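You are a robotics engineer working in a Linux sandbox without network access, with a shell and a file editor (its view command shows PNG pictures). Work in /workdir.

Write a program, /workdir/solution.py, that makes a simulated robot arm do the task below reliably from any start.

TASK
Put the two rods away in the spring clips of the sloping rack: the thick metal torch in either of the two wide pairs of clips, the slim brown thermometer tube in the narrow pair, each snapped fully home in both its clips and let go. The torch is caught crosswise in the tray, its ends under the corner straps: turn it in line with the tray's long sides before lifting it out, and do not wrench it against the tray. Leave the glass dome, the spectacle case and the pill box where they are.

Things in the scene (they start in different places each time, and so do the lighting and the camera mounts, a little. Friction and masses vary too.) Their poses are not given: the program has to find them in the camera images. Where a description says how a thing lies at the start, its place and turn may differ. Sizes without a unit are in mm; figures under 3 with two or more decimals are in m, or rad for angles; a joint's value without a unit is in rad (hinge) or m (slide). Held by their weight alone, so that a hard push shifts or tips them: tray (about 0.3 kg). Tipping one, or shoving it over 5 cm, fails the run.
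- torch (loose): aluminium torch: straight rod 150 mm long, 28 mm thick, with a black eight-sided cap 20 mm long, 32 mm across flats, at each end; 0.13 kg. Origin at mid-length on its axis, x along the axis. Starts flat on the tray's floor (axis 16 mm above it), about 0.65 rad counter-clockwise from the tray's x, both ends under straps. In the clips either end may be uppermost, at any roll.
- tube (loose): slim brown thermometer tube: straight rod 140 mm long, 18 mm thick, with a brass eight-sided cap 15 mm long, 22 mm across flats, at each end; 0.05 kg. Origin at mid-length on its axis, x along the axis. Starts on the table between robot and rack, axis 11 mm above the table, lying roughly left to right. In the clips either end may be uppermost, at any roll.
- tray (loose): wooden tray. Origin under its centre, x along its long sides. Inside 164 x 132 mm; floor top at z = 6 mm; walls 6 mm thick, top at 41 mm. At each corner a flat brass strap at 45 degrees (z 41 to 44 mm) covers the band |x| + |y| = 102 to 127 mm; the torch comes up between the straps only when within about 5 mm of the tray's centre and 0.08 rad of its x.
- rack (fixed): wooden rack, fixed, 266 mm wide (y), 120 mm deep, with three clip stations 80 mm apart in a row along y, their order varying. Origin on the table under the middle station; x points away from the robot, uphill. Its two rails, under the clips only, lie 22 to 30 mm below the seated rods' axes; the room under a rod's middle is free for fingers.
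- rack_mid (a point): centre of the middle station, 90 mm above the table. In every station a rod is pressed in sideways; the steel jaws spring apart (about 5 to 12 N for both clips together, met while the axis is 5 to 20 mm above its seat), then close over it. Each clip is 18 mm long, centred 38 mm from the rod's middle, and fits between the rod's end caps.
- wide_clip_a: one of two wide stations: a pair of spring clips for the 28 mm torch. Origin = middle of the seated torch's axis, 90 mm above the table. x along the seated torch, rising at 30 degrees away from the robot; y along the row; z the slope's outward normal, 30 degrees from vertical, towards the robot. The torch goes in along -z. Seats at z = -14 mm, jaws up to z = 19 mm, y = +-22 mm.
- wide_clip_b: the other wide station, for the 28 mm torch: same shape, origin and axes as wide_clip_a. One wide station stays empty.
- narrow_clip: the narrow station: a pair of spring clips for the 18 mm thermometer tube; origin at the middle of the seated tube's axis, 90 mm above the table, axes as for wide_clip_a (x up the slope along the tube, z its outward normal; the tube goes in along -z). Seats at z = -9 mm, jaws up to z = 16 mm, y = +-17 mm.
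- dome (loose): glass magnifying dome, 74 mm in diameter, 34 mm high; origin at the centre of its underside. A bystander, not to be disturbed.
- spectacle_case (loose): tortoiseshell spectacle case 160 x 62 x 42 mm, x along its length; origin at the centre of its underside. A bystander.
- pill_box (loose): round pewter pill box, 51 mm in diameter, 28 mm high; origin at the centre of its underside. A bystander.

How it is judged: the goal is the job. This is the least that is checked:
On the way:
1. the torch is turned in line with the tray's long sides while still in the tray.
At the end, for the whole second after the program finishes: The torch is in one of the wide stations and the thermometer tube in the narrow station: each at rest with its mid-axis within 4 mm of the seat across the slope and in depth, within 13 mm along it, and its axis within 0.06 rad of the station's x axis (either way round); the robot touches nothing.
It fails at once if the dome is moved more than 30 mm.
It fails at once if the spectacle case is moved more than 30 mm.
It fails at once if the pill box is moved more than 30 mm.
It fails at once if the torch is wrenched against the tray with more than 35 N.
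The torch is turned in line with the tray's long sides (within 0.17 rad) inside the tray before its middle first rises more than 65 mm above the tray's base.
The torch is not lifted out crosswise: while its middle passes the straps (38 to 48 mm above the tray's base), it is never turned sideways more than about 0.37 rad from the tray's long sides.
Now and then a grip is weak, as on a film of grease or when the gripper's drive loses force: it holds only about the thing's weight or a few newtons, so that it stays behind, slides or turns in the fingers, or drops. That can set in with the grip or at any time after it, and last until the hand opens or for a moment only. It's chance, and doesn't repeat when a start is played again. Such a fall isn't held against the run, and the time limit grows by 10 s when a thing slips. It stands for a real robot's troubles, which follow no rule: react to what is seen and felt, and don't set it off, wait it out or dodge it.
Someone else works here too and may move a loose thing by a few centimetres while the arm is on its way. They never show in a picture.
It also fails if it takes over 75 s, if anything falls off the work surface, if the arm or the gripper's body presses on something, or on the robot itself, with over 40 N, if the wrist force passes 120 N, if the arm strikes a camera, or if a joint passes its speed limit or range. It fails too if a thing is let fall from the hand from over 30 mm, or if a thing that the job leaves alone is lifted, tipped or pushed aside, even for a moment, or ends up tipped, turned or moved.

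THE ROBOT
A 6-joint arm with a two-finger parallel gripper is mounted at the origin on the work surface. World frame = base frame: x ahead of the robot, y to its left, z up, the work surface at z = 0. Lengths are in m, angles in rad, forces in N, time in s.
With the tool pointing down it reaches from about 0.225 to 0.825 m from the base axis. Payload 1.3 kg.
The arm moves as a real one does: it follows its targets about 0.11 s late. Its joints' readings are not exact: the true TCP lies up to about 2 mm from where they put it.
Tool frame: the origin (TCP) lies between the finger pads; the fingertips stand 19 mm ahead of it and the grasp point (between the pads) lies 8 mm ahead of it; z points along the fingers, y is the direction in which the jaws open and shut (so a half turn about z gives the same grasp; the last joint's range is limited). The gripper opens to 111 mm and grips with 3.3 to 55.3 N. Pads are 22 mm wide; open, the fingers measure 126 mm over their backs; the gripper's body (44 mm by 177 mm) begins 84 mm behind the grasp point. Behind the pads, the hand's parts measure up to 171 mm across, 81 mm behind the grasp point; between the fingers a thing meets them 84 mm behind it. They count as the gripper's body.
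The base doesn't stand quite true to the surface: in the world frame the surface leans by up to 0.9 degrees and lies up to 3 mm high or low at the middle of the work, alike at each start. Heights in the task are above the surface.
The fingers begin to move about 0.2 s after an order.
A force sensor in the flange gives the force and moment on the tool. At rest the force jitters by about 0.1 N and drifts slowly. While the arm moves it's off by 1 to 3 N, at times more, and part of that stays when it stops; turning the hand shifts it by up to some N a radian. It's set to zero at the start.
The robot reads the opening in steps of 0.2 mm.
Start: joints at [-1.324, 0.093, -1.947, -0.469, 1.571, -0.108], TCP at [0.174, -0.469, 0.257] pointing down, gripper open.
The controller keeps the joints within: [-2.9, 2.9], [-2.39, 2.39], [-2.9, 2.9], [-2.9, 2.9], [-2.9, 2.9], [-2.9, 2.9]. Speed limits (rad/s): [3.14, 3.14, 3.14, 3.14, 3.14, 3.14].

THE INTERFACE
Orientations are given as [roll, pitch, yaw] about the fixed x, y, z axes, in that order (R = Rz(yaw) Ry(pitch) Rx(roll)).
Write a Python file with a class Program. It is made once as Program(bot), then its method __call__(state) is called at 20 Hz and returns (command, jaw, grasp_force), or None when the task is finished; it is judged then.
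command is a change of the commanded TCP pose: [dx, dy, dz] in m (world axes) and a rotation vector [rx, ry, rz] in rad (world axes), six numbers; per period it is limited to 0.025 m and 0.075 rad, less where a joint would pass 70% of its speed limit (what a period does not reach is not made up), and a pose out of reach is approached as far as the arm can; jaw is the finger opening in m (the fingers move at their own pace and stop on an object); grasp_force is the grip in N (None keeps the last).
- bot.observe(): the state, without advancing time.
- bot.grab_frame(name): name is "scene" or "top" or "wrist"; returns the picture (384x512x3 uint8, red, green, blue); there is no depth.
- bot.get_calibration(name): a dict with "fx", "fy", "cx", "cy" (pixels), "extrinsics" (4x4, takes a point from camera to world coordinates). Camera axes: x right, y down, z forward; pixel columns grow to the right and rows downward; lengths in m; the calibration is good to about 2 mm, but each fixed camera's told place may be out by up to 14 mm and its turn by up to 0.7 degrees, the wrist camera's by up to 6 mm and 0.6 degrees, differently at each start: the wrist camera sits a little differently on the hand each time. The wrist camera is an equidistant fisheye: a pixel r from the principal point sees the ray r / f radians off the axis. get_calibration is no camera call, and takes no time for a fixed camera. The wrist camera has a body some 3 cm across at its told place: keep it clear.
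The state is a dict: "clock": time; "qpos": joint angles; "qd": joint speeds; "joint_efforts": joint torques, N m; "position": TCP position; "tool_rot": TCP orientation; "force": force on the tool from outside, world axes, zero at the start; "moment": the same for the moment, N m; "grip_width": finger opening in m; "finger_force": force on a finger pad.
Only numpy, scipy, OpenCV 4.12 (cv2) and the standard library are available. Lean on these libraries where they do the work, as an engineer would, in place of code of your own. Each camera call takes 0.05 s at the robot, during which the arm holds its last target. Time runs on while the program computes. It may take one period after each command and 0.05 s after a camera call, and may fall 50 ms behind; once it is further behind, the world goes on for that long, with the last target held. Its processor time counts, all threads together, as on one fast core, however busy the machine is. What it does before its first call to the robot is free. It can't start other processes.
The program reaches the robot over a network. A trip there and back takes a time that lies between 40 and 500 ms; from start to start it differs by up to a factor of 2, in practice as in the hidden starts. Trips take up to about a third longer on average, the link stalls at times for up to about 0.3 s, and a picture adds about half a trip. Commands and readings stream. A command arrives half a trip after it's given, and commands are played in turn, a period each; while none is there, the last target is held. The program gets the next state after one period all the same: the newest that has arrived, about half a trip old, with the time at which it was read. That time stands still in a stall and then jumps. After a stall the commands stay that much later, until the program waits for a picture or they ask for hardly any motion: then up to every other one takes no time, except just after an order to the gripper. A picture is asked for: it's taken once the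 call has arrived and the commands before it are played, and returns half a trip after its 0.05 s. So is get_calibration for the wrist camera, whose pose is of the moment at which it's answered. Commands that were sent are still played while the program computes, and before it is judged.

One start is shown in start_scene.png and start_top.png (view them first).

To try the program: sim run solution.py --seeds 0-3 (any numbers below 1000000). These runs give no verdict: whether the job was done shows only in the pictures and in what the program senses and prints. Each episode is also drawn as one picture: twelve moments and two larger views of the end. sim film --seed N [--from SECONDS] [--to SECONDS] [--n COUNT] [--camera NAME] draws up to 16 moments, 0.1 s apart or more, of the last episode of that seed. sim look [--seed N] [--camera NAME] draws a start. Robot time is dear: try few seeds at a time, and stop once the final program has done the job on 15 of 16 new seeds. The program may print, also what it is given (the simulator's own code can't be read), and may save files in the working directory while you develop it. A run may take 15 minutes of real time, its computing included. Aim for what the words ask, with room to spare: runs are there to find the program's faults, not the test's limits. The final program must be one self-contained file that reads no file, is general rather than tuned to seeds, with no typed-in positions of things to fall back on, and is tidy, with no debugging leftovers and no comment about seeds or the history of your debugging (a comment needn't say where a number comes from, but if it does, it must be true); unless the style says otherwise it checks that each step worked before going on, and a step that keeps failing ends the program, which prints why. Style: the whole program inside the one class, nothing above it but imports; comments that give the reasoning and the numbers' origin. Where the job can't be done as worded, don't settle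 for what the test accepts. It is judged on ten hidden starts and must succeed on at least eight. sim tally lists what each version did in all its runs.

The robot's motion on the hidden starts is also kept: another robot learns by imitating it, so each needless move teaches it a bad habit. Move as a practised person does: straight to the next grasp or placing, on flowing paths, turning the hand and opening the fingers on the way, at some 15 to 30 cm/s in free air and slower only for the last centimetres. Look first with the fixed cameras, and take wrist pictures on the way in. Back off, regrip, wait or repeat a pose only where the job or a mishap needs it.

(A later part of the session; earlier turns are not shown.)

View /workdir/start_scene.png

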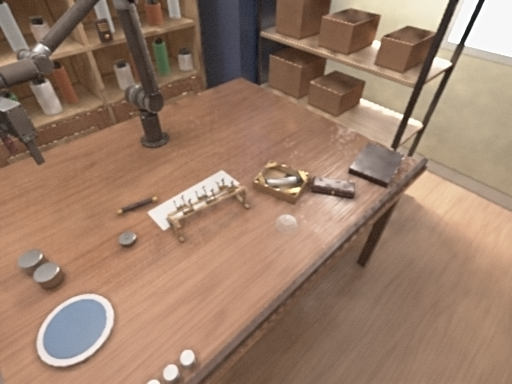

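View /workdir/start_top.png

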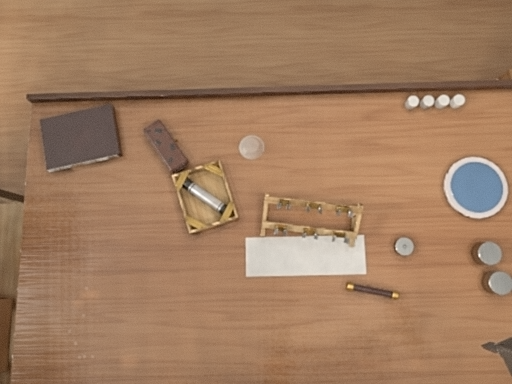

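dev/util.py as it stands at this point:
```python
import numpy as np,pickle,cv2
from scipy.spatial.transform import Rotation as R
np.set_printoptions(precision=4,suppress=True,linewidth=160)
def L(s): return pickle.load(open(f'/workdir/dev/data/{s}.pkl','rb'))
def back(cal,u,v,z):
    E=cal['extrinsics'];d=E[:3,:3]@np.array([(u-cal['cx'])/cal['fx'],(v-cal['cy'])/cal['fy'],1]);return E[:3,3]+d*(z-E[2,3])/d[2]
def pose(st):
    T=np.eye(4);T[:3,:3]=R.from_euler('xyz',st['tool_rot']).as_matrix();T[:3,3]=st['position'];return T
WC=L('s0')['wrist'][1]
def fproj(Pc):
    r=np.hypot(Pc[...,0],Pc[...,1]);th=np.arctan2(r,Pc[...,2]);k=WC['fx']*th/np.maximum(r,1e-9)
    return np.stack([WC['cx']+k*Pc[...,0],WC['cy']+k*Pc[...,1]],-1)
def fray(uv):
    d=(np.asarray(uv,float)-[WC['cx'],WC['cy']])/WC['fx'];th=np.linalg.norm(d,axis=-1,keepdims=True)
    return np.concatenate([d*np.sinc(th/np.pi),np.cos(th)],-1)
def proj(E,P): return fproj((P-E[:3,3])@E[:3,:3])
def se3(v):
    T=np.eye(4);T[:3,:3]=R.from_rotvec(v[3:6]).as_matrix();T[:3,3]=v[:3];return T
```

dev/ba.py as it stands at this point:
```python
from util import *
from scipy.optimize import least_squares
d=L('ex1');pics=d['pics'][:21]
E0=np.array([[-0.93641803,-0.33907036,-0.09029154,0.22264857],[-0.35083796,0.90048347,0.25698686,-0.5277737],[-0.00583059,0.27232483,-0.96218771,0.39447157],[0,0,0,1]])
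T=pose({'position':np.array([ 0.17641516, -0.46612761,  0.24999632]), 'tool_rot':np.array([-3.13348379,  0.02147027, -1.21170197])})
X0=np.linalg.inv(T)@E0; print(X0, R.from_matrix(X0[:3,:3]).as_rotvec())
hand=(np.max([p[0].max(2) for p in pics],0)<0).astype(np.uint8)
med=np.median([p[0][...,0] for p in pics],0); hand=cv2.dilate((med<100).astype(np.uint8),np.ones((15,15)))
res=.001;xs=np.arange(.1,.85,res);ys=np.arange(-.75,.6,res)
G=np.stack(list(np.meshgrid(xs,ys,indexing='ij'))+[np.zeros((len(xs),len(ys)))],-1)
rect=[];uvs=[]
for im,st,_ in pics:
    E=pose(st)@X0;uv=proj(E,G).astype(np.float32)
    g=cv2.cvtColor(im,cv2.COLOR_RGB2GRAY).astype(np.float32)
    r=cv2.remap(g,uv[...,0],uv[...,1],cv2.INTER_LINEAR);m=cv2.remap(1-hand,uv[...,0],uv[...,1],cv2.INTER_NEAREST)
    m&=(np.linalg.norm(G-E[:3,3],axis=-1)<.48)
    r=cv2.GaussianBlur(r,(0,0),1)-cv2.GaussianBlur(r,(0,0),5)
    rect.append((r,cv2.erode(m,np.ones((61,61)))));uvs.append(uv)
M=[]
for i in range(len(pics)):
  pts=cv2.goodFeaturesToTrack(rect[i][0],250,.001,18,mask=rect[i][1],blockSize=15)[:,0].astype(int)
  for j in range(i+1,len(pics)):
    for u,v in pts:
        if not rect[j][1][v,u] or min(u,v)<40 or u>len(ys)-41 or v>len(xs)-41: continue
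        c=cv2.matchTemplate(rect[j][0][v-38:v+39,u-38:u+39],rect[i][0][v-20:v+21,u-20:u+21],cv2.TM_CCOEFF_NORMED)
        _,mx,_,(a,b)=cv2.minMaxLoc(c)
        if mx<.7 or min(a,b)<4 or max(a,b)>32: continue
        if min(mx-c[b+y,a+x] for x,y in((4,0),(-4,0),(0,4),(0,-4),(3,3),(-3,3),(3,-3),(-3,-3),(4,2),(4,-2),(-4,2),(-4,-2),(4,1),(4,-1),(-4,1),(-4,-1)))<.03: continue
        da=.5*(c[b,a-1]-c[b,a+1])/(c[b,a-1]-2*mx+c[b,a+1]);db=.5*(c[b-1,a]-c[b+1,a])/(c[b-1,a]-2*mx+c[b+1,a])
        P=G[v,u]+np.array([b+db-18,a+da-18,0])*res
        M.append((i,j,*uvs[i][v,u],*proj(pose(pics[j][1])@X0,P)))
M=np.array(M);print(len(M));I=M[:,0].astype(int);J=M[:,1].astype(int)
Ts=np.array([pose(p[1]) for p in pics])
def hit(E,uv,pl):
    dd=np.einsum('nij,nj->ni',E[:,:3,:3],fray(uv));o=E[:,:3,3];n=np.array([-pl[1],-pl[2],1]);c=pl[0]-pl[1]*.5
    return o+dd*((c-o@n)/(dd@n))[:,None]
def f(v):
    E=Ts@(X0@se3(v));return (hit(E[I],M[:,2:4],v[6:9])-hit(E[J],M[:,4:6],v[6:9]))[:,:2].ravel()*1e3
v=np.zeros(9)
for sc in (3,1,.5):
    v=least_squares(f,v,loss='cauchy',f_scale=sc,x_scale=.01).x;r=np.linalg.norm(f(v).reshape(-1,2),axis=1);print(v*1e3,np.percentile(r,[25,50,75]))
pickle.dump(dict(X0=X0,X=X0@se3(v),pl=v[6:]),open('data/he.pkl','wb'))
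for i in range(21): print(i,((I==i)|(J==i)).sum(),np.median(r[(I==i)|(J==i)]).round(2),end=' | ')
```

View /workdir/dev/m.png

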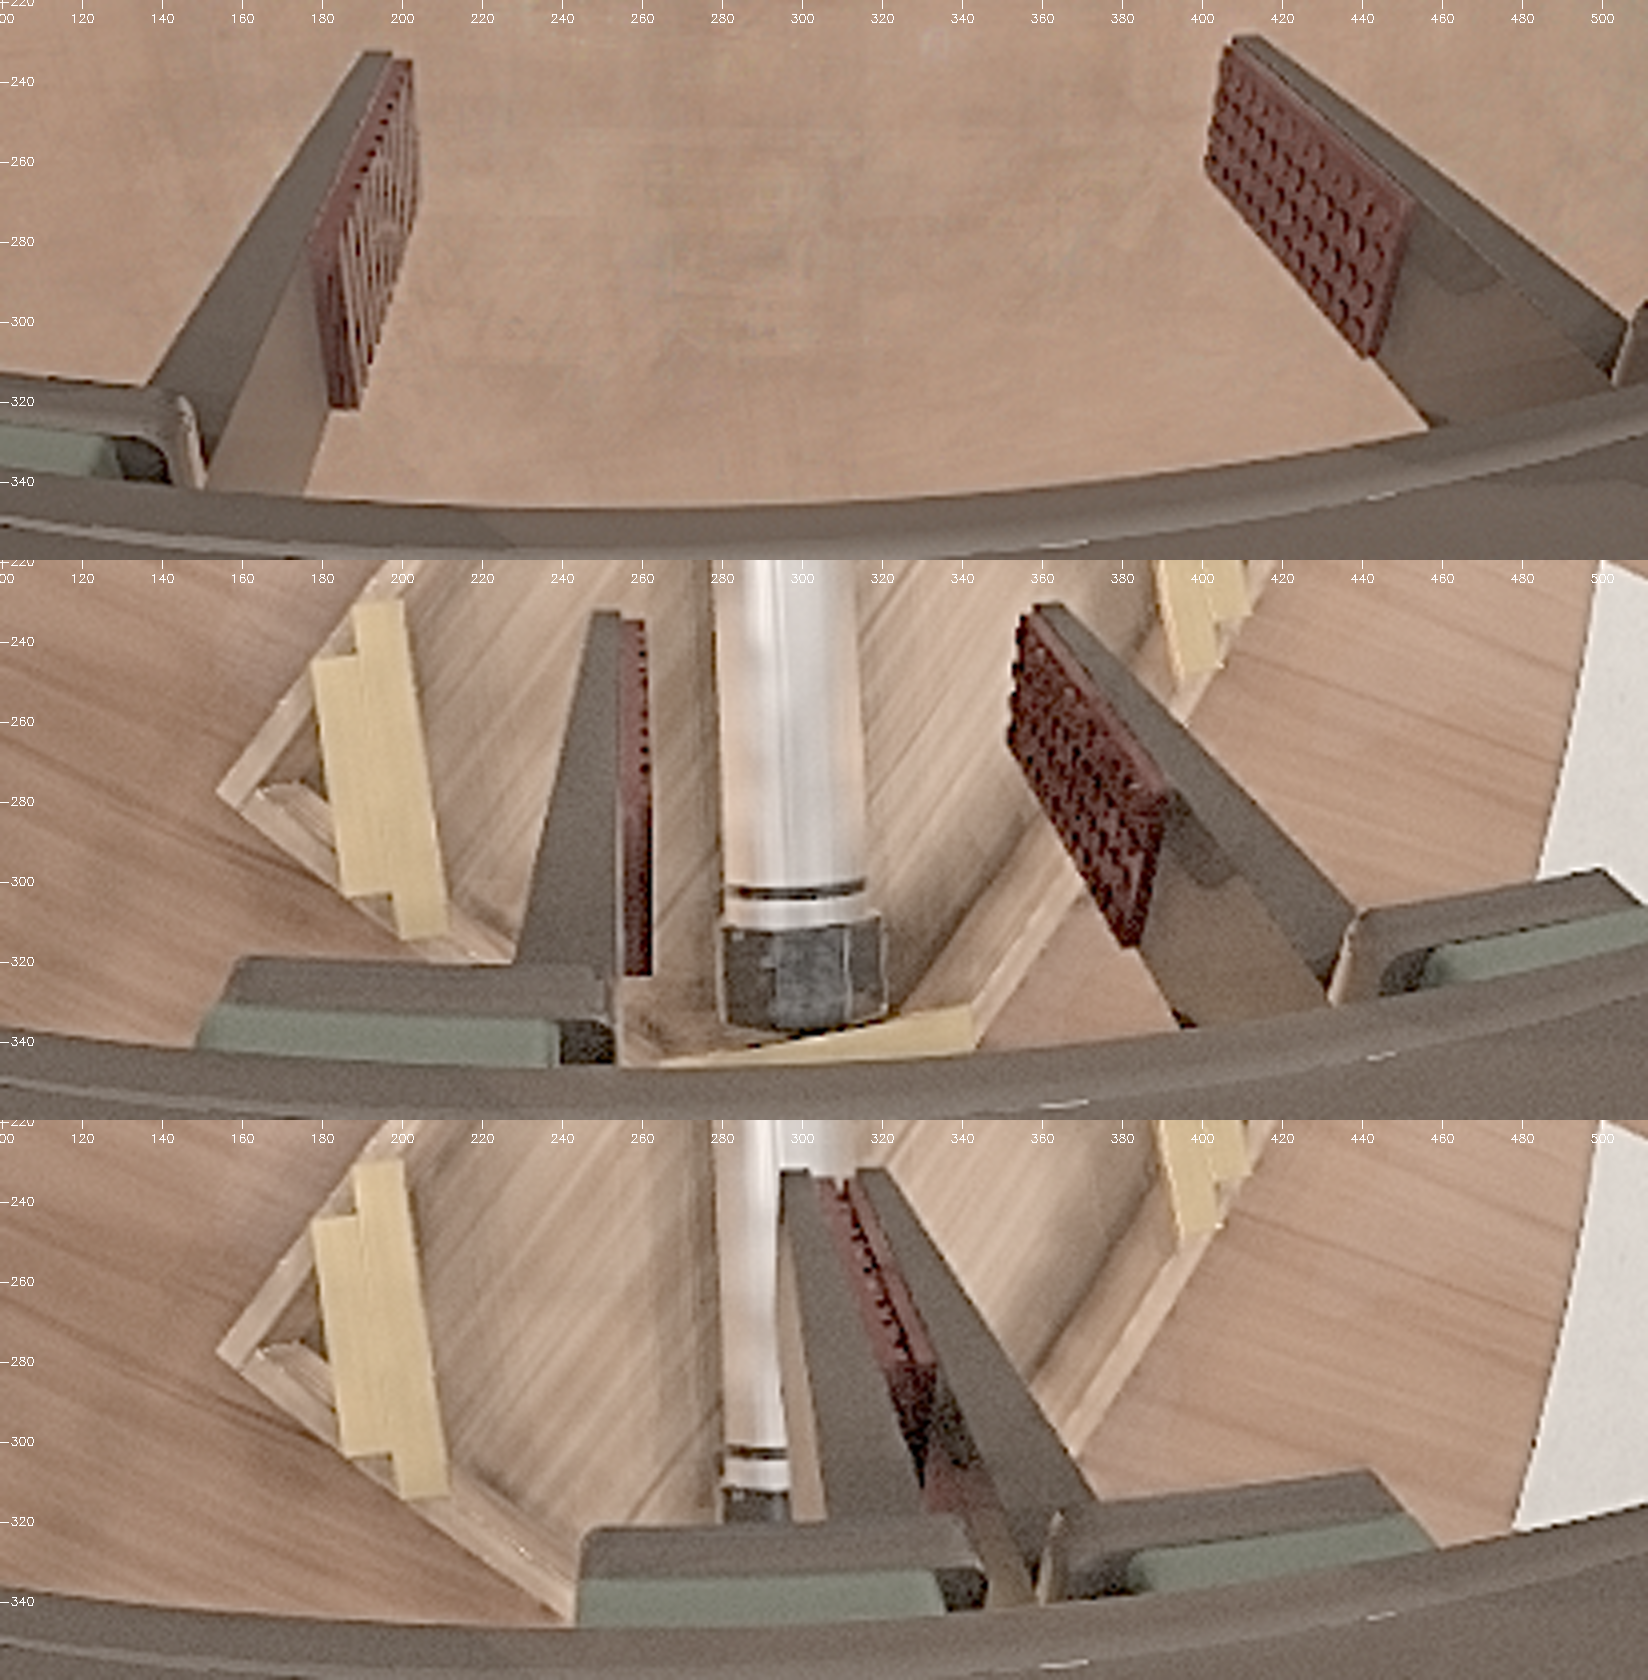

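```bash
cd /workdir/dev; cat > tri.py <<'E'
from util import *
from scipy.optimize import least_squares
he=L('he');X=he['X'];print(X[:3,3],he['X0'][:3,3])
W=[.1111,.0501,.0004]
pts=dict(A=[(-1,363,52),(1,1256,35),(-1,594,610),(1,1058,603),(-1,781,1169),(1,885,1168)],
B=[(-1,393,52),(1,1234,36),(-1,619,611),(1,1032,604),(-1,809,1169),(1,857,1168)],
C=[(-1,413,61),(-1,644,620),(-1,832,1178)],D=[(-1,422,186),(1,1204,172),(1,1007,740)],
E=[(-1,358,408),(1,1366,358),(-1,652,975),(1,1125,948)],
G=[(-1,236,957),(1,1604,869),(-1,585,1527),(1,1374,1469)],H=[(-1,186,392),(-1,600,967),(1,1362,910),(-1,958,1514),(1,1058,1510)],
J=[(-1,331,408),(-1,622,975),(1,1378,352),(1,1138,945)],K=[(1,1416,203),(1,1172,790)])
for k,o in pts.items():
    def f(p): return np.concatenate([proj(X,np.array([p[0],s*(p[1]+W[y//560]/2),p[2]]))-[100+(x+.5)/4-.5,220+(y%560+.5)/4-.5] for s,x,y in o])
    r=least_squares(f,[0,0,0],x_scale=.01);print(k,r.x*1e3,np.abs(r.fun).max())
d=L('ex1')['pics']
# rack points in m2.png: view -> offset
off={9:(0,0,110,140),7:(1020,0,110,110),12:(0,540,130,100),13:(1020,540,110,120),11:(0,1080,100,115),2:(1020,1080,172,55)}
rp=dict(railUL_lo=[(9,34,128),(7,1072,180),(12,118,686),(11,104,1206)],railUL_hi=[(9,32,62),(7,1058,122),(12,116,614),(11,106,1152)],
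railUR_lo=[(9,974,152),(7,2002,200),(13,1880,742),(11,934,1232)],railUR_hi=[(9,979,90),(7,2013,148),(13,1884,680),(11,930,1178)],
railLL_lo=[(9,58,385),(7,1126,368),(12,112,958),(11,84,1452)],railLR_lo=[(7,1920,376),(13,1850,980),(12,768,858)],
footL=[(9,86,456),(11,97,1566),(12,86,1020),(2,1648,1378)],
jawMU_L=[(9,442,167),(7,1479,297),(11,455,1166),(13,1292,728)],jawMU_R=[(9,634,175),(7,1660,298),(11,616,1170),(12,702,716)],
jawNU_R=[(9,934,179),(7,1944,292),(11,886,1186),(13,1722,786)],jawML_R=[(9,608,475),(7,1612,481),(12,641,948),(11,613,1465)],
blkMU=[(9,462,86),(7,1494,164),(11,468,1152)],blkNU=[(7,1824,184),(13,1650,686)],blkNU2=[(7,1907,186),(13,1720,696)],blkMU2=[(7,1632,166),(9,598,90)])
out={}
for k,o in rp.items():
    def f(p): return np.concatenate([proj(pose(d[i][1])@X,p)-[off[i][2]+(x-off[i][0]+.5)/3-.5,off[i][3]+(y-off[i][1]+.5)/3-.5] for i,x,y in o])
    r=least_squares(f,[.6,-.2,.05],x_scale=.01);out[k]=r.x;print(k,r.x*1e3,np.abs(r.fun).max())
y=out['railUL_lo']-out['railUR_lo'];yaw=np.arctan2(-y[0],y[1]);print(yaw,y)
Rs=(R.from_euler('z',yaw)*R.from_euler('y',-np.pi/6)).as_matrix()
o=(out['jawMU_L']+out['jawMU_R'])/2-Rs@[.029,0,.019];print(o)
for k in out: print(k,(out[k]-o)@Rs*1e3)
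E
python3 tri.py
```

```text
[ 0.0728 -0.0276 -0.145 ] [ 0.0708 -0.0228 -0.1458]
A [ 9.557   6.8409 19.4996] 0.9156108410187187
B [ 9.4373  3.1464 19.7531] 0.7828559563351405
C [ 8.747   0.1634 17.763 ] 0.40630491702933114
D [-9.0956 -0.2489 15.5899] 0.5439625395258076
E [ -9.4535  -0.1723 -34.5563] 0.830735022696615
G [ 16.5695  30.3156 -68.651 ] 0.978368505393064
H [ 16.3601   3.9495 -68.3711] 1.9522064077528967
J [-10.9289   2.9124 -32.3805] 1.1656016969832308
K [  9.1125   2.7018 -32.7629] 0.5562425222749425
railUL_lo [ 681.5007 -114.2666   86.3598] 1.3673487352142502
railUL_hi [ 697.7624 -115.4503   93.6214] 0.7846248228163262
railUR_lo [ 648.0652 -375.9951   81.9174] 2.304839695710939
railUR_hi [ 663.8015 -377.3882   89.5712] 1.8134335069874226
railLL_lo [ 615.6416 -105.535    49.2406] 1.243949848361808
railLR_lo [ 581.6269 -367.9718   47.4741] 0.6921180772566231
footL [595.9615 -98.7952   8.4958] 1.5743163289079405
jawMU_L [ 647.8305 -221.1439  120.7894] 1.9130327302374326
jawMU_R [ 642.4528 -262.8592  121.7095] 1.6773748597610165
jawNU_R [ 634.1289 -339.9015  116.2298] 1.4785711604876042
jawML_R [ 577.4693 -253.7106   84.7976] 1.03028389981489
blkMU [ 674.6829 -228.1498  100.6526] 0.576699220535204
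blkNU [ 660.4508 -315.8294   93.4846] 0.8200938254238395
blkNU2 [ 657.7332 -336.8826   99.8766] 0.8989148297308418
blkMU2 [ 670.6249 -261.9471  100.8948] 0.3277220159524177
-0.1270605843805262 [0.0334 0.2617 0.0044]
[ 0.6297 -0.24    0.0903]
railUL_lo [ 28.7714 131.3127 -21.1551]
railUL_hi [ 46.5015 132.1992 -23.0067]
railUR_lo [  26.5501 -132.5429  -25.0024]
railUR_hi [  44.048  -131.9307  -26.267 ]
railLL_lo [-47.3223 131.6282 -20.0839]
railLR_lo [ -48.6254 -133.0033  -21.3714]
footL [-85.3405 135.8199 -45.1822]
jawMU_L [28.7908 21.0302 18.5895]
jawMU_R [ 29.2092 -21.0302  19.4105]
jawNU_R [ 27.7734 -98.5062  13.912 ]
jawML_R [-46.0746 -20.19    20.2533]
blkMU [ 42.5587  17.4835 -12.6114]
blkNU [ 36.3708 -71.2927 -17.3157]
blkNU2 [ 39.5427 -92.5205 -11.7661]
blkMU2 [ 42.9027 -16.5555 -12.5303]
```

```bash
cd /workdir/dev; cat > vis.py <<'E'
import itertools
from types import SimpleNamespace

import cv2
import numpy as np
from scipy.optimize import least_squares
from scipy.spatial.transform import Rotation


class Vis:
    COLOURS = dict(table=(0, 0, 0), wood=(.10, -.03, .15), floor=(.11, 0, 0), brass=(.33, .25, .1), steel=(.05, -.5, .1),
                   alloy=(.05, -.5, .3), black=(.07, -.45, -.8), brown=(-.03, -.35, -.65), hand=(.04, -.25, -.9), pad=(-.2, 0, -.9))
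    NOISE = np.array([.04, .16, .3])
    SLOPE = np.pi / 6

    @staticmethod
    def frame(xyz=(0, 0, 0), turn=(0, 0, 0)):
        pose = np.eye(4)
        pose[:3, :3] = cv2.Rodrigues(np.array(turn, float))[0]
        pose[:3, 3] = xyz
        return pose

    @staticmethod
    def place(pose, points):
        return points @ pose[:3, :3].T + pose[:3, 3]

    @staticmethod
    def box(xs, ys, zs):
        return np.array(list(itertools.product(xs, ys, zs))) / 1000

    def station(self, slot):
        return self.frame((0, .08 * slot, .09), (0, -self.SLOPE, 0))

    def rod_model(self, length, thick, cap, body_colour, cap_colour):
        def prism(x0, x1, radius):
            a = np.arange(12) * np.pi / 6
            return np.array([(x, radius * np.cos(t), radius * np.sin(t)) for x in (x0, x1) for t in a]) / 1000
        cuts = np.linspace(-1, 1, 4) * (length / 2 - cap)
        return ([(prism(a, b, thick / 2), body_colour, 3) for a, b in zip(cuts, cuts[1:])]
                + [(prism(s * (length / 2 - cap), s * length / 2, thick / 2 + 2.3), cap_colour, 3) for s in (-1, 1)])

    def tray_model(self):
        parts = [(self.box((-88, 88), (-72, 72), (0, 41)), 'floor', 0)]
        for s in (-1, 1):
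            parts += [(self.box((-88, 88), (66 * s, 72 * s), (41,)), 'wood', 4), (self.box((82 * s, 88 * s), (-72, 72), (41,)), 'wood', 4)]
        for sx, sy in itertools.product((-1, 1), repeat=2):
            for near, far, half in ((102, 114.5, 34), (114.5, 127, 24)):
                strip = self.box((near / 2 ** .5, far / 2 ** .5), (-11.3 - half, -11.3 + half), (41, 44))
                parts.append((self.place(self.frame(turn=(0, 0, np.pi / 4)), strip) * (sx, sy, 1), 'brass', 5))
        return parts

    def rack_model(self, narrow):
        mid = self.station(0)
        parts = []
        for s in (-1, 1):
            parts += [(self.box((-60, 60), (121 * s, 133 * s), (0, 10)), 'wood', 0),
                      (self.place(mid, self.box((-48, 52), (121 * s, 133 * s), (-42, -30))), 'wood', 0),
                      (self.place(mid, self.box((28 * s, 48 * s), (-133, 133), (-30, -22))), 'wood', 1)]
        for slot, end in itertools.product((-1, 0, 1), (-1, 1)):
            radius, top = (9, 16) if slot == narrow else (14, 19)
            xs = (29 * end, 47 * end)
            clip = [(self.box(xs, (-radius - 3, radius + 3), (-22, -radius)), 'brass', 2)]
            for s in (-1, 1):
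                clip.append((np.vstack([self.box(xs, (s * (radius - 2), s * (radius + 2)), (top - 9,)),
                                        self.box(xs, (s * (radius + 7.5),), (top,))]), 'steel', 4))
            parts += [(self.place(self.station(slot), p), c, l) for p, c, l in clip]
        return parts

    def hand_model(self, opening):
        parts = [(self.box((-22, 22), (-88, 88), (-76, -110)), 'hand', 9)]
        for s in (-1, 1):
            finger = np.vstack([self.box((-9.5, 9.5), (3, 6.8), (19,)), self.box((-11.5, 11.5), (3, 11.7), (-68,))])
            for points, colour, layer in ((finger, 'hand', 7), (self.box((-9.3, 9.3), (0, 3), (17.5, -33.5)), 'hand', 8),
                                   (self.box((-16.5, 16.5), (3, 30.5), (-68.5, -76)), 'hand', 9)):
                parts.append(((points + (0, opening / 2, 0)) * (1, s, 1), colour, layer))
        return parts

    def prepare_lens(self, cal):
        f = cal['fx']
        self.wrist_lens = np.array([[f, 0, 330], [0, f, 235], [0, 0, 1.]])
        told = np.array([[f, 0, cal['cx']], [0, cal['fy'], cal['cy']], [0, 0, 1.]])
        self.unfish = cv2.fisheye.initUndistortRectifyMap(told, np.zeros(4), np.eye(3), self.wrist_lens, (660, 450), cv2.CV_16SC2)

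    def features(self, image):
        logs = cv2.LUT(image, np.log(np.arange(256, dtype=np.float32) + 12))
        mix = np.array([[-1, 2, -1], [1, 0, -1], [1 / 3] * 3]) / self.NOISE[:, None]
        return cv2.GaussianBlur(cv2.transform(logs, mix), (0, 0), .8)

    def wrist_view(self, image, E, hand=None):
        feat = cv2.remap(self.features(image), *self.unfish, cv2.INTER_LINEAR, borderMode=cv2.BORDER_REPLICATE)
        return SimpleNamespace(feat=feat, lens=self.wrist_lens, pose=E, inverse=np.linalg.inv(E), screens=[hand] if hand else [], shrink=3)

    def fixed_view(self, image, cal):
        lens = np.array([[cal['fx'], 0, cal['cx']], [0, cal['fy'], cal['cy']], [0, 0, 1.]])
        return SimpleNamespace(feat=self.features(image), lens=lens, pose=cal['extrinsics'], inverse=np.linalg.inv(cal['extrinsics']), screens=[], shrink=1)

    def project(self, view, pose, points):
        seen = self.place(view.inverse @ pose, points) @ view.lens.T
        return seen[:, :2] / np.maximum(seen[:, 2:], .01)

    def draw(self, view, things):
        """things: list of (model, pose). Label image and hull of each part of the first."""
        labels = np.zeros(view.feat.shape[:2], np.uint8)
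        parts = [(points, colour, layer, pose, n) for n, (model, pose) in enumerate(things) for points, colour, layer in model]
        order = sorted(range(len(parts)), key=lambda i: (parts[i][2], -np.linalg.norm(self.place(parts[i][3], parts[i][0].mean(0)) - view.pose[:3, 3])))
        hulls = []
        for i in order:
            points, _, _, pose, n = parts[i]
            uv = self.project(view, pose, points)
            hull = cv2.convexHull(uv.astype(np.float32), returnPoints=False)[:, 0]
            cv2.fillConvexPoly(labels, np.round(uv[hull] * 16).astype(np.int32), i + 1, shift=4)
            if n == 0:
                hulls.append((i + 1, points[hull]))
        palette = np.array([(0, 0, 0)] + [self.COLOURS[p[1]] for p in parts]) / self.NOISE
        hidden = np.array([False] + [p[1] == 'hand' and p[4] > 0 for p in parts])
        return labels, palette.astype(np.float32), hidden, hulls

    def outline(self, view, model, pose, others=()):
        labels, palette, hidden, hulls = self.draw(view, [(model, pose), *others, *view.screens])
        a = np.vstack([h for _, h in hulls])
        b = np.vstack([np.roll(h, -1, 0) for _, h in hulls])
        owner = np.concatenate([[i] * len(h) for i, h in hulls])
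        side = self.project(view, pose, b) - self.project(view, pose, a)
        length = np.linalg.norm(side, axis=1)
        count = np.minimum(np.round(length / (1 + view.shrink)), 300).astype(int)
        edge = np.repeat(np.arange(len(a)), count)
        share = (np.arange(len(edge)) - np.repeat(np.cumsum(count) - count, count) + .5) / count[edge]
        points = a[edge] + share[:, None] * (b - a)[edge]
        normals = side[edge, ::-1] * (1, -1) / length[edge, None]
        uv = self.project(view, pose, points)
        inside = np.all((uv > 8) & (uv < np.array(labels.shape[::-1]) - 9), axis=1)
        points, normals, uv, edge = points[inside], normals[inside], uv[inside], edge[inside]
        inner, outer = (labels[tuple(np.round(uv + k * normals).astype(int).T[::-1])] for k in (-1, 2))
        contrast = palette[inner] - palette[outer]
        keep = (inner == owner[edge]) & ~hidden[outer] & (np.linalg.norm(contrast, axis=1) > 1)
        return points[keep], normals[keep], contrast[keep]

    def edges(self, view, uv, normals, contrast, reach):
        steps = np.arange(-reach - 2, reach + 3)
        grid = (uv[:, None] + steps[:, None] * normals[:, None]).astype(np.float32)
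        profile = cv2.remap(view.feat, grid, None, cv2.INTER_LINEAR, borderMode=cv2.BORDER_REPLICATE)
        along = np.einsum('nkc,nc->nk', profile, contrast / (contrast ** 2).sum(1, keepdims=True))
        response = (along[:, :-2] - along[:, 2:]) * 2
        best = np.argmax(response[:, 1:-1] * (1 - .3 * (steps[2:-2] / reach) ** 2), axis=1)
        lo, mid, hi = (response[np.arange(len(uv)), best + k] for k in range(3))
        offset = best - reach + np.clip(.5 * (lo - hi) / np.minimum(lo - 2 * mid + hi, -1e-6), -.5, .5)
        return offset, np.clip(mid, 0, 1)

    def fit(self, view, model, pose, slack, others=(), reaches=(8, 4, 2)):
        start, change, slack = pose, np.zeros(6), np.array(slack)
        for reach in reaches:
            points, normals, contrast = self.outline(view, model, pose, others)
            if len(points) < 12:
                return pose, 0
            uv = self.project(view, pose, points)
            offset, strength = self.edges(view, uv, normals, contrast, reach)
            def misses(x):
                moved = self.project(view, start @ self.frame(*(x * slack).reshape(2, 3)), points)
                return ((moved - uv) * normals).sum(1) - offset
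            base = misses(change)
            jac = np.array([misses(change + 1e-3 * e) - base for e in np.eye(6)]).T * 1e3
            step = np.zeros(6)
            for scale in (reach, reach / 2, reach / 4, reach / 4):
                w = strength ** 2 / (1 + ((base + jac @ step) / max(scale, .7)) ** 2) / 8
                step = -np.linalg.solve(jac.T @ (jac * w[:, None]) + np.eye(6), jac.T @ (w * base) + change)
            change = change + step
            pose = start @ self.frame(*(change * slack).reshape(2, 3))
        return pose, float(np.mean(strength * np.exp(-((base + jac @ step) / 1.5) ** 2)))

    def search(self, view, model, pose, turns, radius, count=1, others=()):
        k = view.shrink
        def band(image):
            small = cv2.resize(image, None, fx=1 / k, fy=1 / k, interpolation=cv2.INTER_AREA)
            return np.tanh((cv2.GaussianBlur(small, (0, 0), .8) - cv2.GaussianBlur(small, (0, 0), 3.5)) / 1.5)
        picture = band(view.feat)
        if view.screens:
            labels = self.draw(view, view.screens)[0]
            picture[cv2.dilate(labels, np.ones((13, 13)))[k // 2::k, k // 2::k] > 0] = 0
        centre = pose[:3, 3] + pose[:3, :3] @ np.vstack([p for p, _, _ in model]).mean(0)
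        at = self.project(view, np.eye(4), centre[None])[0]
        reach = int(radius * view.lens[0, 0] / np.linalg.norm(centre - view.pose[:3, 3]) / k) + 1
        pad = 40
        picture = cv2.copyMakeBorder(picture, pad, pad, pad, pad, cv2.BORDER_CONSTANT)
        found = []
        for turn in turns:
            turned = pose @ self.frame(turn=(0, 0, turn))
            labels, palette, _, _ = self.draw(view, [(model, turned)])
            x, y, w, h = np.array(cv2.boundingRect(labels)) // k
            x0, y0 = max(x - 5, 0), max(y - 5, 0)
            template = band(palette[labels[y0 * k:(y + h + 6) * k, x0 * k:(x + w + 6) * k]])
            h, w = template.shape[:2]
            left, top = max(x0 + pad - reach, 0), max(y0 + pad - reach, 0)
            match = cv2.matchTemplate(picture[top:y0 + pad + h + reach, left:x0 + pad + w + reach], template, cv2.TM_CCORR)
            _, score, _, (u, v) = cv2.minMaxLoc(match)
            pixel = at + k * np.array([u + left - x0 - pad, v + top - y0 - pad])
            ray = view.pose[:3, :3] @ np.linalg.solve(view.lens, [*pixel, 1])
            shift = view.pose[:3, 3] + ray * (centre[2] - view.pose[2, 3]) / ray[2] - centre
            found.append((score / (template ** 2).sum(), self.frame(shift) @ turned))
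        found.sort(key=lambda f: -f[0])
        return found[:count]
E
cat >> util.py <<'E'
def show(V,view,im,things,k=2):
    if view.shrink>1: im=cv2.remap(im,*V.unfish,cv2.INTER_LINEAR)
    im=cv2.resize(im[...,::-1],None,fx=k,fy=k,interpolation=cv2.INTER_CUBIC)
    for i,(m,p) in enumerate(things):
        P,n,c=V.outline(view,m,p,things[:i]+things[i+1:])
        if len(P):
            for u in V.project(view,p,P): cv2.circle(im,tuple(np.round((u+.5)*k-.5).astype(int)),1,[(0,255,0),(255,255,0),(255,0,255),(0,0,255)][i%4],-1)
    return im
def tile(ims,n):
    ims=list(ims)
    while len(ims)%n: ims.append(ims[0]*0)
    return np.vstack([np.hstack(ims[i:i+n]) for i in range(0,len(ims),n)])
def pr(T): return np.r_[T[:3,3]*1e3,R.from_matrix(T[:3,:3]).as_euler('xyz')].round(3)
E
cat > t1.py <<'E'
from util import *; from vis import *; import time
V=Vis();V.prepare_lens(WC);he=L('he');X=he['X'];d=L('ex1')['pics']
F=V.frame
tube=V.rod_model(140,18,15,'brown','brass');torch=V.rod_model(150,28,20,'alloy','black');tray=V.tray_model();rack=V.rack_model(-1)
def view(i,h=True): return V.wrist_view(d[i][0],pose(d[i][1])@X,(V.hand_model(d[i][1]['grip_width']),pose(d[i][1])) if h else None)
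ims=[];sl=[.02,.02,.005,.02,.02,.2]
for i in (9,11):
    v=view(i);t=time.time();p,s=V.fit(v,rack,F((.63,-.24,0),(0,0,-.127)),sl);print(pr(p),s,time.time()-t);ims.append(show(V,v,d[i][0],[(rack,p)]))
for i in (17,18):
    v=view(i);t=time.time();(s,p),=V.search(v,tray,F((.41,.3,.005),(0,0,-.3)),np.arange(-.3,.31,.1),.05);print(s,pr(p),time.time()-t)
    q=p@F((0,0,.022),(0,0,.65))
    p,s=V.fit(v,tray,p,sl,[(torch,q)]);print(pr(p),s);q,s=V.fit(v,torch,q,sl,[(tray,p)]);print(pr(q),s);ims.append(show(V,v,d[i][0],[(tray,p),(torch,q)]))
v=view(2);(s,p),=V.search(v,tube,F((.52,-.075,.014),(0,0,.7)),np.arange(-.3,.31,.1),.05);p,s=V.fit(v,tube,p,sl);print(pr(p),s);ims.append(show(V,v,d[2][0],[(tube,p)]))
v=view(0,0);ims.append(show(V,v,d[0][0],[(V.hand_model(.1111),pose(d[0][1]))]))
cv2.imwrite('m.png',tile([i[100:860,130:1190] for i in ims],2))
E
python3 t1.py
```

View /workdir/dev/m.png

```text
[ 627.943 -238.496   -0.766    0.003    0.004   -0.129] 0.24645867965789833 0.011597871780395508
[ 628.131 -238.311   -0.034    0.008   -0.002   -0.13 ] 0.2286783464710493 0.010523796081542969
0.52724946 [396.416 298.887   5.      0.      0.     -0.3  ] 0.03600668907165527
[396.039 298.651   4.179   0.002  -0.002  -0.287] 0.35331470494724143
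[397.7   299.573  27.018  -0.      0.      0.376] 0.4983951625557491
0.3149941 [393.696 297.719   5.      0.      0.     -0.3  ] 0.04744243621826172
[395.707 298.166   4.622   0.005  -0.002  -0.29 ] 0.37976846454858204
[390.578 296.075  22.812  -0.     -0.008   0.379] 0.3473553918442402
[511.022 -73.183  12.334   0.     -0.001   0.746] 0.30293799718297937
```

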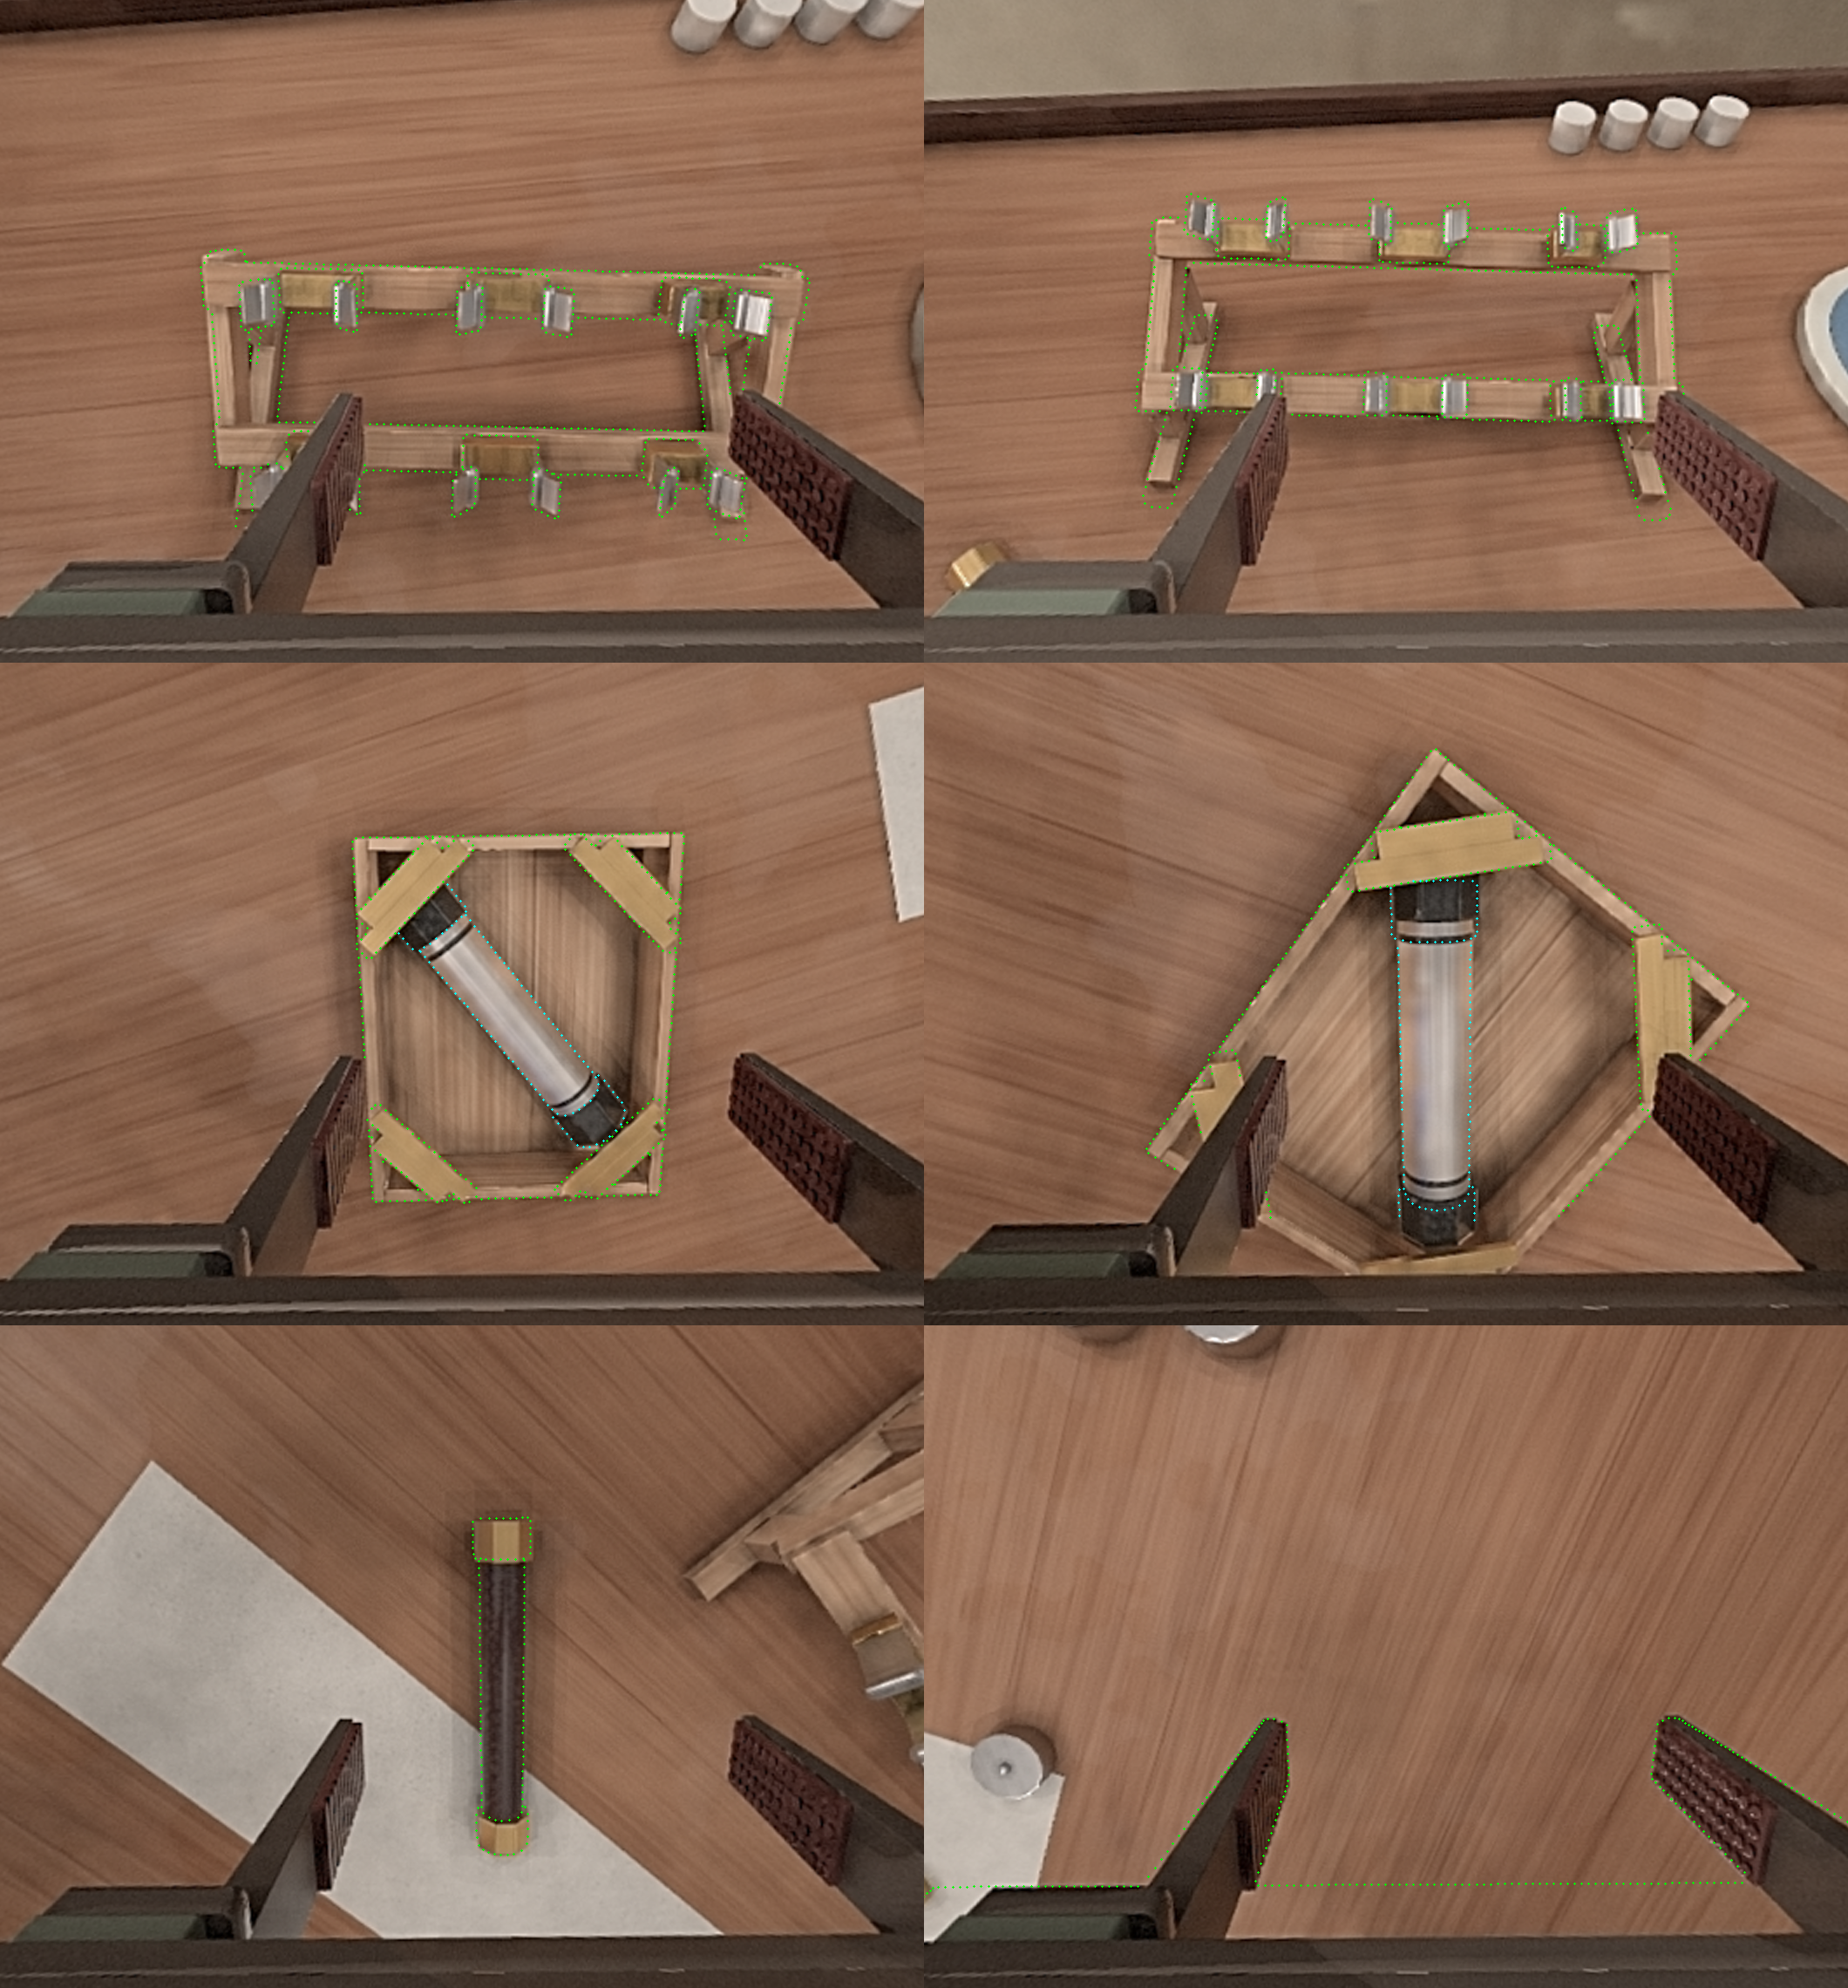

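```bash
cd /workdir/dev; python3 - <<'E'
import re
s=open('vis.py').read()
s=s.replace("self.box((-60, 60), (121","self.box((-50, 70), (121")
s=s.replace("self.box((-22, 22), (-88, 88), (-76, -110))","self.box((-22, 14), (-88, 88), (-76, -110))")
s=s.replace("body_colour, cap_colour):","body_colour, cap_colour, ring=None):")
s=s.replace("""cap_colour, 3) for s in (-1, 1)])""","""cap_colour, 3) for s in (-1, 1)])""")
s=s.replace("""        return ([(prism(a, b, thick / 2), body_colour, 3) for a, b in zip(cuts, cuts[1:])]""","""        bands = [(a, b, body_colour) for a, b in zip(cuts, cuts[1:])]
        if ring:
            bands = [(-15, 15, body_colour)] + [(s * a, s * b, c) for s in (-1, 1) for a, b, c in ((15, ring[0], body_colour), (*ring, cap_colour), (ring[1], cuts[-1], body_colour))]
        return ([(prism(a, b, thick / 2), c, 3) for a, b, c in bands]""")
open('vis.py','w').write(s)
E
cat > t2.py <<'E'
from util import *; from vis import *; import time
V=Vis();V.prepare_lens(WC);he=L('he');X=he['X'];d=L('ex1')['pics']
F=V.frame
tube=V.rod_model(140,18,15,'brown','brass');torch=V.rod_model(150,28,20,'alloy','black',(48,51));tray=V.tray_model();rack=V.rack_model(-1)
def view(i,X): return V.wrist_view(d[i][0],pose(d[i][1])@X,(V.hand_model(d[i][1]['grip_width']),pose(d[i][1])))
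P={'rack':F((.628,-.2385,0),(0,0,-.129)),'tray':F((.396,.2985,.0045),(0,0,-.288)),'tube':F((.511,-.073,.012),(0,0,.746)),'torch':F((.396,.2985,.0265),(0,0,.378))}
M=dict(rack=rack,tray=tray,tube=tube,torch=torch)
vs=dict(rack=range(3,16),tray=range(16,25),tube=[1,2,3,4,5,14,16],torch=range(17,24))
oth=lambda k:[(torch,P['torch'])] if k=='tray' else [(tray,P['tray'])] if k=='torch' else []
for it in range(3):
    obs=[]
    for k in P:
        for i in vs[k]:
            v=view(i,X);p,s=V.fit(v,M[k],P[k],[.005,.005,.005,.02,.02,.03],oth(k),(4,3,2))
            if it==2: print(k,i,pr(p),round(s,2))
            pts,n,c=V.outline(v,M[k],p,oth(k));uv=V.project(v,p,pts);o,st=V.edges(v,uv,n,c,2)
            obs.append((k,i,pts,n,uv+o[:,None]*n,st))
    def f(x):
        r=[]
        for k,i,pts,n,t,st in obs:
            j=list(P).index(k);v=SimpleNamespace(lens=V.wrist_lens,inverse=np.linalg.inv(pose(d[i][1])@X@se3(x)))
            r.append(((V.project(v,P[k]@se3(x[6+6*j:]),pts)-t)*n).sum(1)*st)
        return np.concatenate(r+[x[[21,27]]*1e4])
    r=least_squares(f,np.zeros(30),loss='cauchy',f_scale=.5,x_scale=.01);x=r.x;X=X@se3(x)
    for j,k in enumerate(P): P[k]=P[k]@se3(x[6+6*j:])
    print(x[:6]*1e3,np.sqrt(np.mean(r.fun**2)))
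for k in P: print(k,pr(P[k]))
print(X[:3,3],R.from_matrix((np.linalg.inv(he['X0'])@X)[:3,:3]).as_rotvec(degrees=True))
he['X2']=X;he['P']=P;pickle.dump(he,open('data/he.pkl','wb'))
import collections
acc=collections.defaultdict(list)
for k in P:
    for i in vs[k]:
        v=view(i,X);th=[(M[k],P[k])]+oth(k)+v.screens;lab=V.draw(v,th)[0];names=[p[1] for m,_ in th for p in m]
        bg=np.median(v.feat[40:330,80:580][lab[40:330,80:580]==0],0)
        for n in set(names):
            m=cv2.erode(np.isin(lab,[j+1 for j,a in enumerate(names) if a==n]).astype(np.uint8),np.ones((3,3)))>0
            if m.sum()>20: acc[k,n].append(np.median(v.feat[m],0)-bg)
for k in sorted(acc): print(k,np.mean(acc[k],0)*V.NOISE,np.std(acc[k],0)*V.NOISE)
E
python3 t2.py
```

```text
[ 0.3254 -0.8391  0.111  -1.6949 -1.5808  1.0442] 0.7876573674705708
[-0.1371  0.1134  0.0369  0.4255  0.5666  0.0611] 0.7749634805718197
rack 3 [ 629.862 -237.202   -0.916    0.02    -0.002   -0.123] 0.22
rack 4 [ 629.226 -237.58    -1.075    0.017   -0.004   -0.128] 0.22
rack 5 [ 628.409 -237.169    1.027    0.015   -0.009   -0.128] 0.28
rack 6 [ 628.42  -237.591   -0.043    0.012   -0.008   -0.13 ] 0.28
rack 7 [ 627.649 -237.433   -1.405    0.015   -0.007   -0.128] 0.27
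rack 8 [ 629.659 -234.653   -1.775    0.007   -0.001   -0.124] 0.26
rack 9 [ 628.703 -237.4     -0.186    0.014   -0.003   -0.127] 0.25
rack 10 [ 628.548 -237.603   -1.235    0.014   -0.003   -0.13 ] 0.28
rack 11 [ 629.153 -238.11    -0.62     0.014   -0.005   -0.128] 0.24
rack 12 [ 629.223 -237.683    0.59     0.009   -0.008   -0.129] 0.27
rack 13 [ 627.689 -240.472   -0.649    0.015   -0.008   -0.131] 0.29
rack 14 [ 628.232 -237.537   -1.437    0.014   -0.001   -0.129] 0.27
rack 15 [ 629.059 -237.002   -0.141    0.024    0.004   -0.122] 0.22
tray 16 [396.032 298.475   4.42    0.015  -0.012  -0.286] 0.21
tray 17 [396.714 298.878   4.444   0.015  -0.01   -0.288] 0.35
tray 18 [396.347 298.6     4.541   0.013  -0.01   -0.29 ] 0.38
tray 19 [396.472 299.123   4.747   0.014  -0.014  -0.29 ] 0.35
tray 20 [396.026 298.928   3.395   0.013  -0.011  -0.289] 0.37
tray 21 [395.92  299.247   4.34    0.013  -0.013  -0.289] 0.38
tray 22 [395.865 299.242   4.818   0.013  -0.015  -0.289] 0.36
tray 23 [395.752 299.278   4.814   0.013  -0.015  -0.29 ] 0.37
tray 24 [396.224 299.22    4.257   0.012  -0.014  -0.29 ] 0.37
tube 1 [511.611 -73.107  10.793  -0.001  -0.011   0.745] 0.4
tube 2 [510.66  -73.594  10.803   0.     -0.011   0.744] 0.31
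tube 3 [511.227 -73.348  10.651   0.     -0.01    0.743] 0.45
tube 4 [511.906 -73.23   11.764  -0.     -0.012   0.745] 0.39
tube 5 [512.012 -71.775  12.     -0.     -0.01    0.744] 0.3
tube 14 [511.315 -72.576  11.408   0.     -0.011   0.744] 0.35
tube 16 [511.366 -72.891  11.223  -0.     -0.011   0.741] 0.31
torch 17 [397.1   299.578  24.429   0.     -0.016   0.372] 0.54
torch 18 [396.899 298.762  24.657  -0.     -0.017   0.375] 0.48
torch 19 [397.968 299.163  24.381  -0.     -0.016   0.376] 0.56
torch 20 [398.056 299.281  23.466   0.     -0.014   0.375] 0.48
torch 21 [398.382 299.313  24.274   0.     -0.014   0.373] 0.49
torch 22 [398.373 299.36   24.27   -0.     -0.014   0.372] 0.5
torch 23 [398.292 299.256  24.646  -0.     -0.014   0.375] 0.48
[-0.0746  0.0084 -0.037   0.0038  0.286  -0.0565] 0.7750568596379674
rack [ 628.628 -237.356   -0.168    0.016   -0.005   -0.128]
tray [396.216 298.996   4.317   0.013  -0.012  -0.29 ]
tube [511.353 -73.09   11.655   0.     -0.01    0.743]
torch [397.751 299.289  25.68    0.     -0.015   0.374]
[ 0.0734 -0.0275 -0.1447] [0.2666 0.4626 0.0329]
('rack', 'brass') [ 0.1317  0.0533 -0.1105] [0.0169 0.0371 0.0625]
('rack', 'hand') [ 0.0368 -0.2125 -0.5588] [0.0118 0.0374 0.1449]
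('rack', 'steel') [ 0.0356 -0.3331  0.0741] [0.0085 0.048  0.0767]
('rack', 'wood') [ 0.0445 -0.0725  0.0715] [0.003  0.0125 0.0338]
('torch', 'alloy') [ 0.0504 -0.3835  0.3514] [0.0027 0.0159 0.0521]
('torch', 'black') [ 0.0564 -0.2891 -0.7004] [0.0017 0.0369 0.0767]
('torch', 'brass') [0.2034 0.011  0.2355] [0.0031 0.0089 0.02  ]
('torch', 'floor') [ 0.0465 -0.0753 -0.0173] [0.0006 0.0091 0.0372]
('torch', 'hand') [ 0.036  -0.1677 -0.6595] [0.0114 0.0532 0.1098]
('torch', 'wood') [ 0.0513 -0.1179  0.2285] [0.0015 0.0097 0.0269]
('tray', 'alloy') [ 0.05   -0.3765  0.3599] [0.0025 0.0193 0.0537]
('tray', 'black') [ 0.0565 -0.2892 -0.6906] [0.0015 0.0347 0.0718]
('tray', 'brass') [0.2025 0.0104 0.2491] [0.0049 0.008  0.0392]
('tray', 'floor') [ 0.0456 -0.073  -0.0302] [0.0029 0.01   0.0449]
('tray', 'hand') [ 0.0353 -0.1658 -0.6675] [0.0117 0.0546 0.1181]
('tray', 'wood') [ 0.0507 -0.1158  0.2207] [0.0025 0.01   0.0339]
('tube', 'brass') [0.1689 0.0212 0.1156] [0.0144 0.0139 0.0755]
('tube', 'brown') [-0.0628 -0.2536 -0.445 ] [0.0181 0.0334 0.0746]
('tube', 'hand') [ 0.0223 -0.1689 -0.6506] [0.0072 0.0392 0.1358]
```

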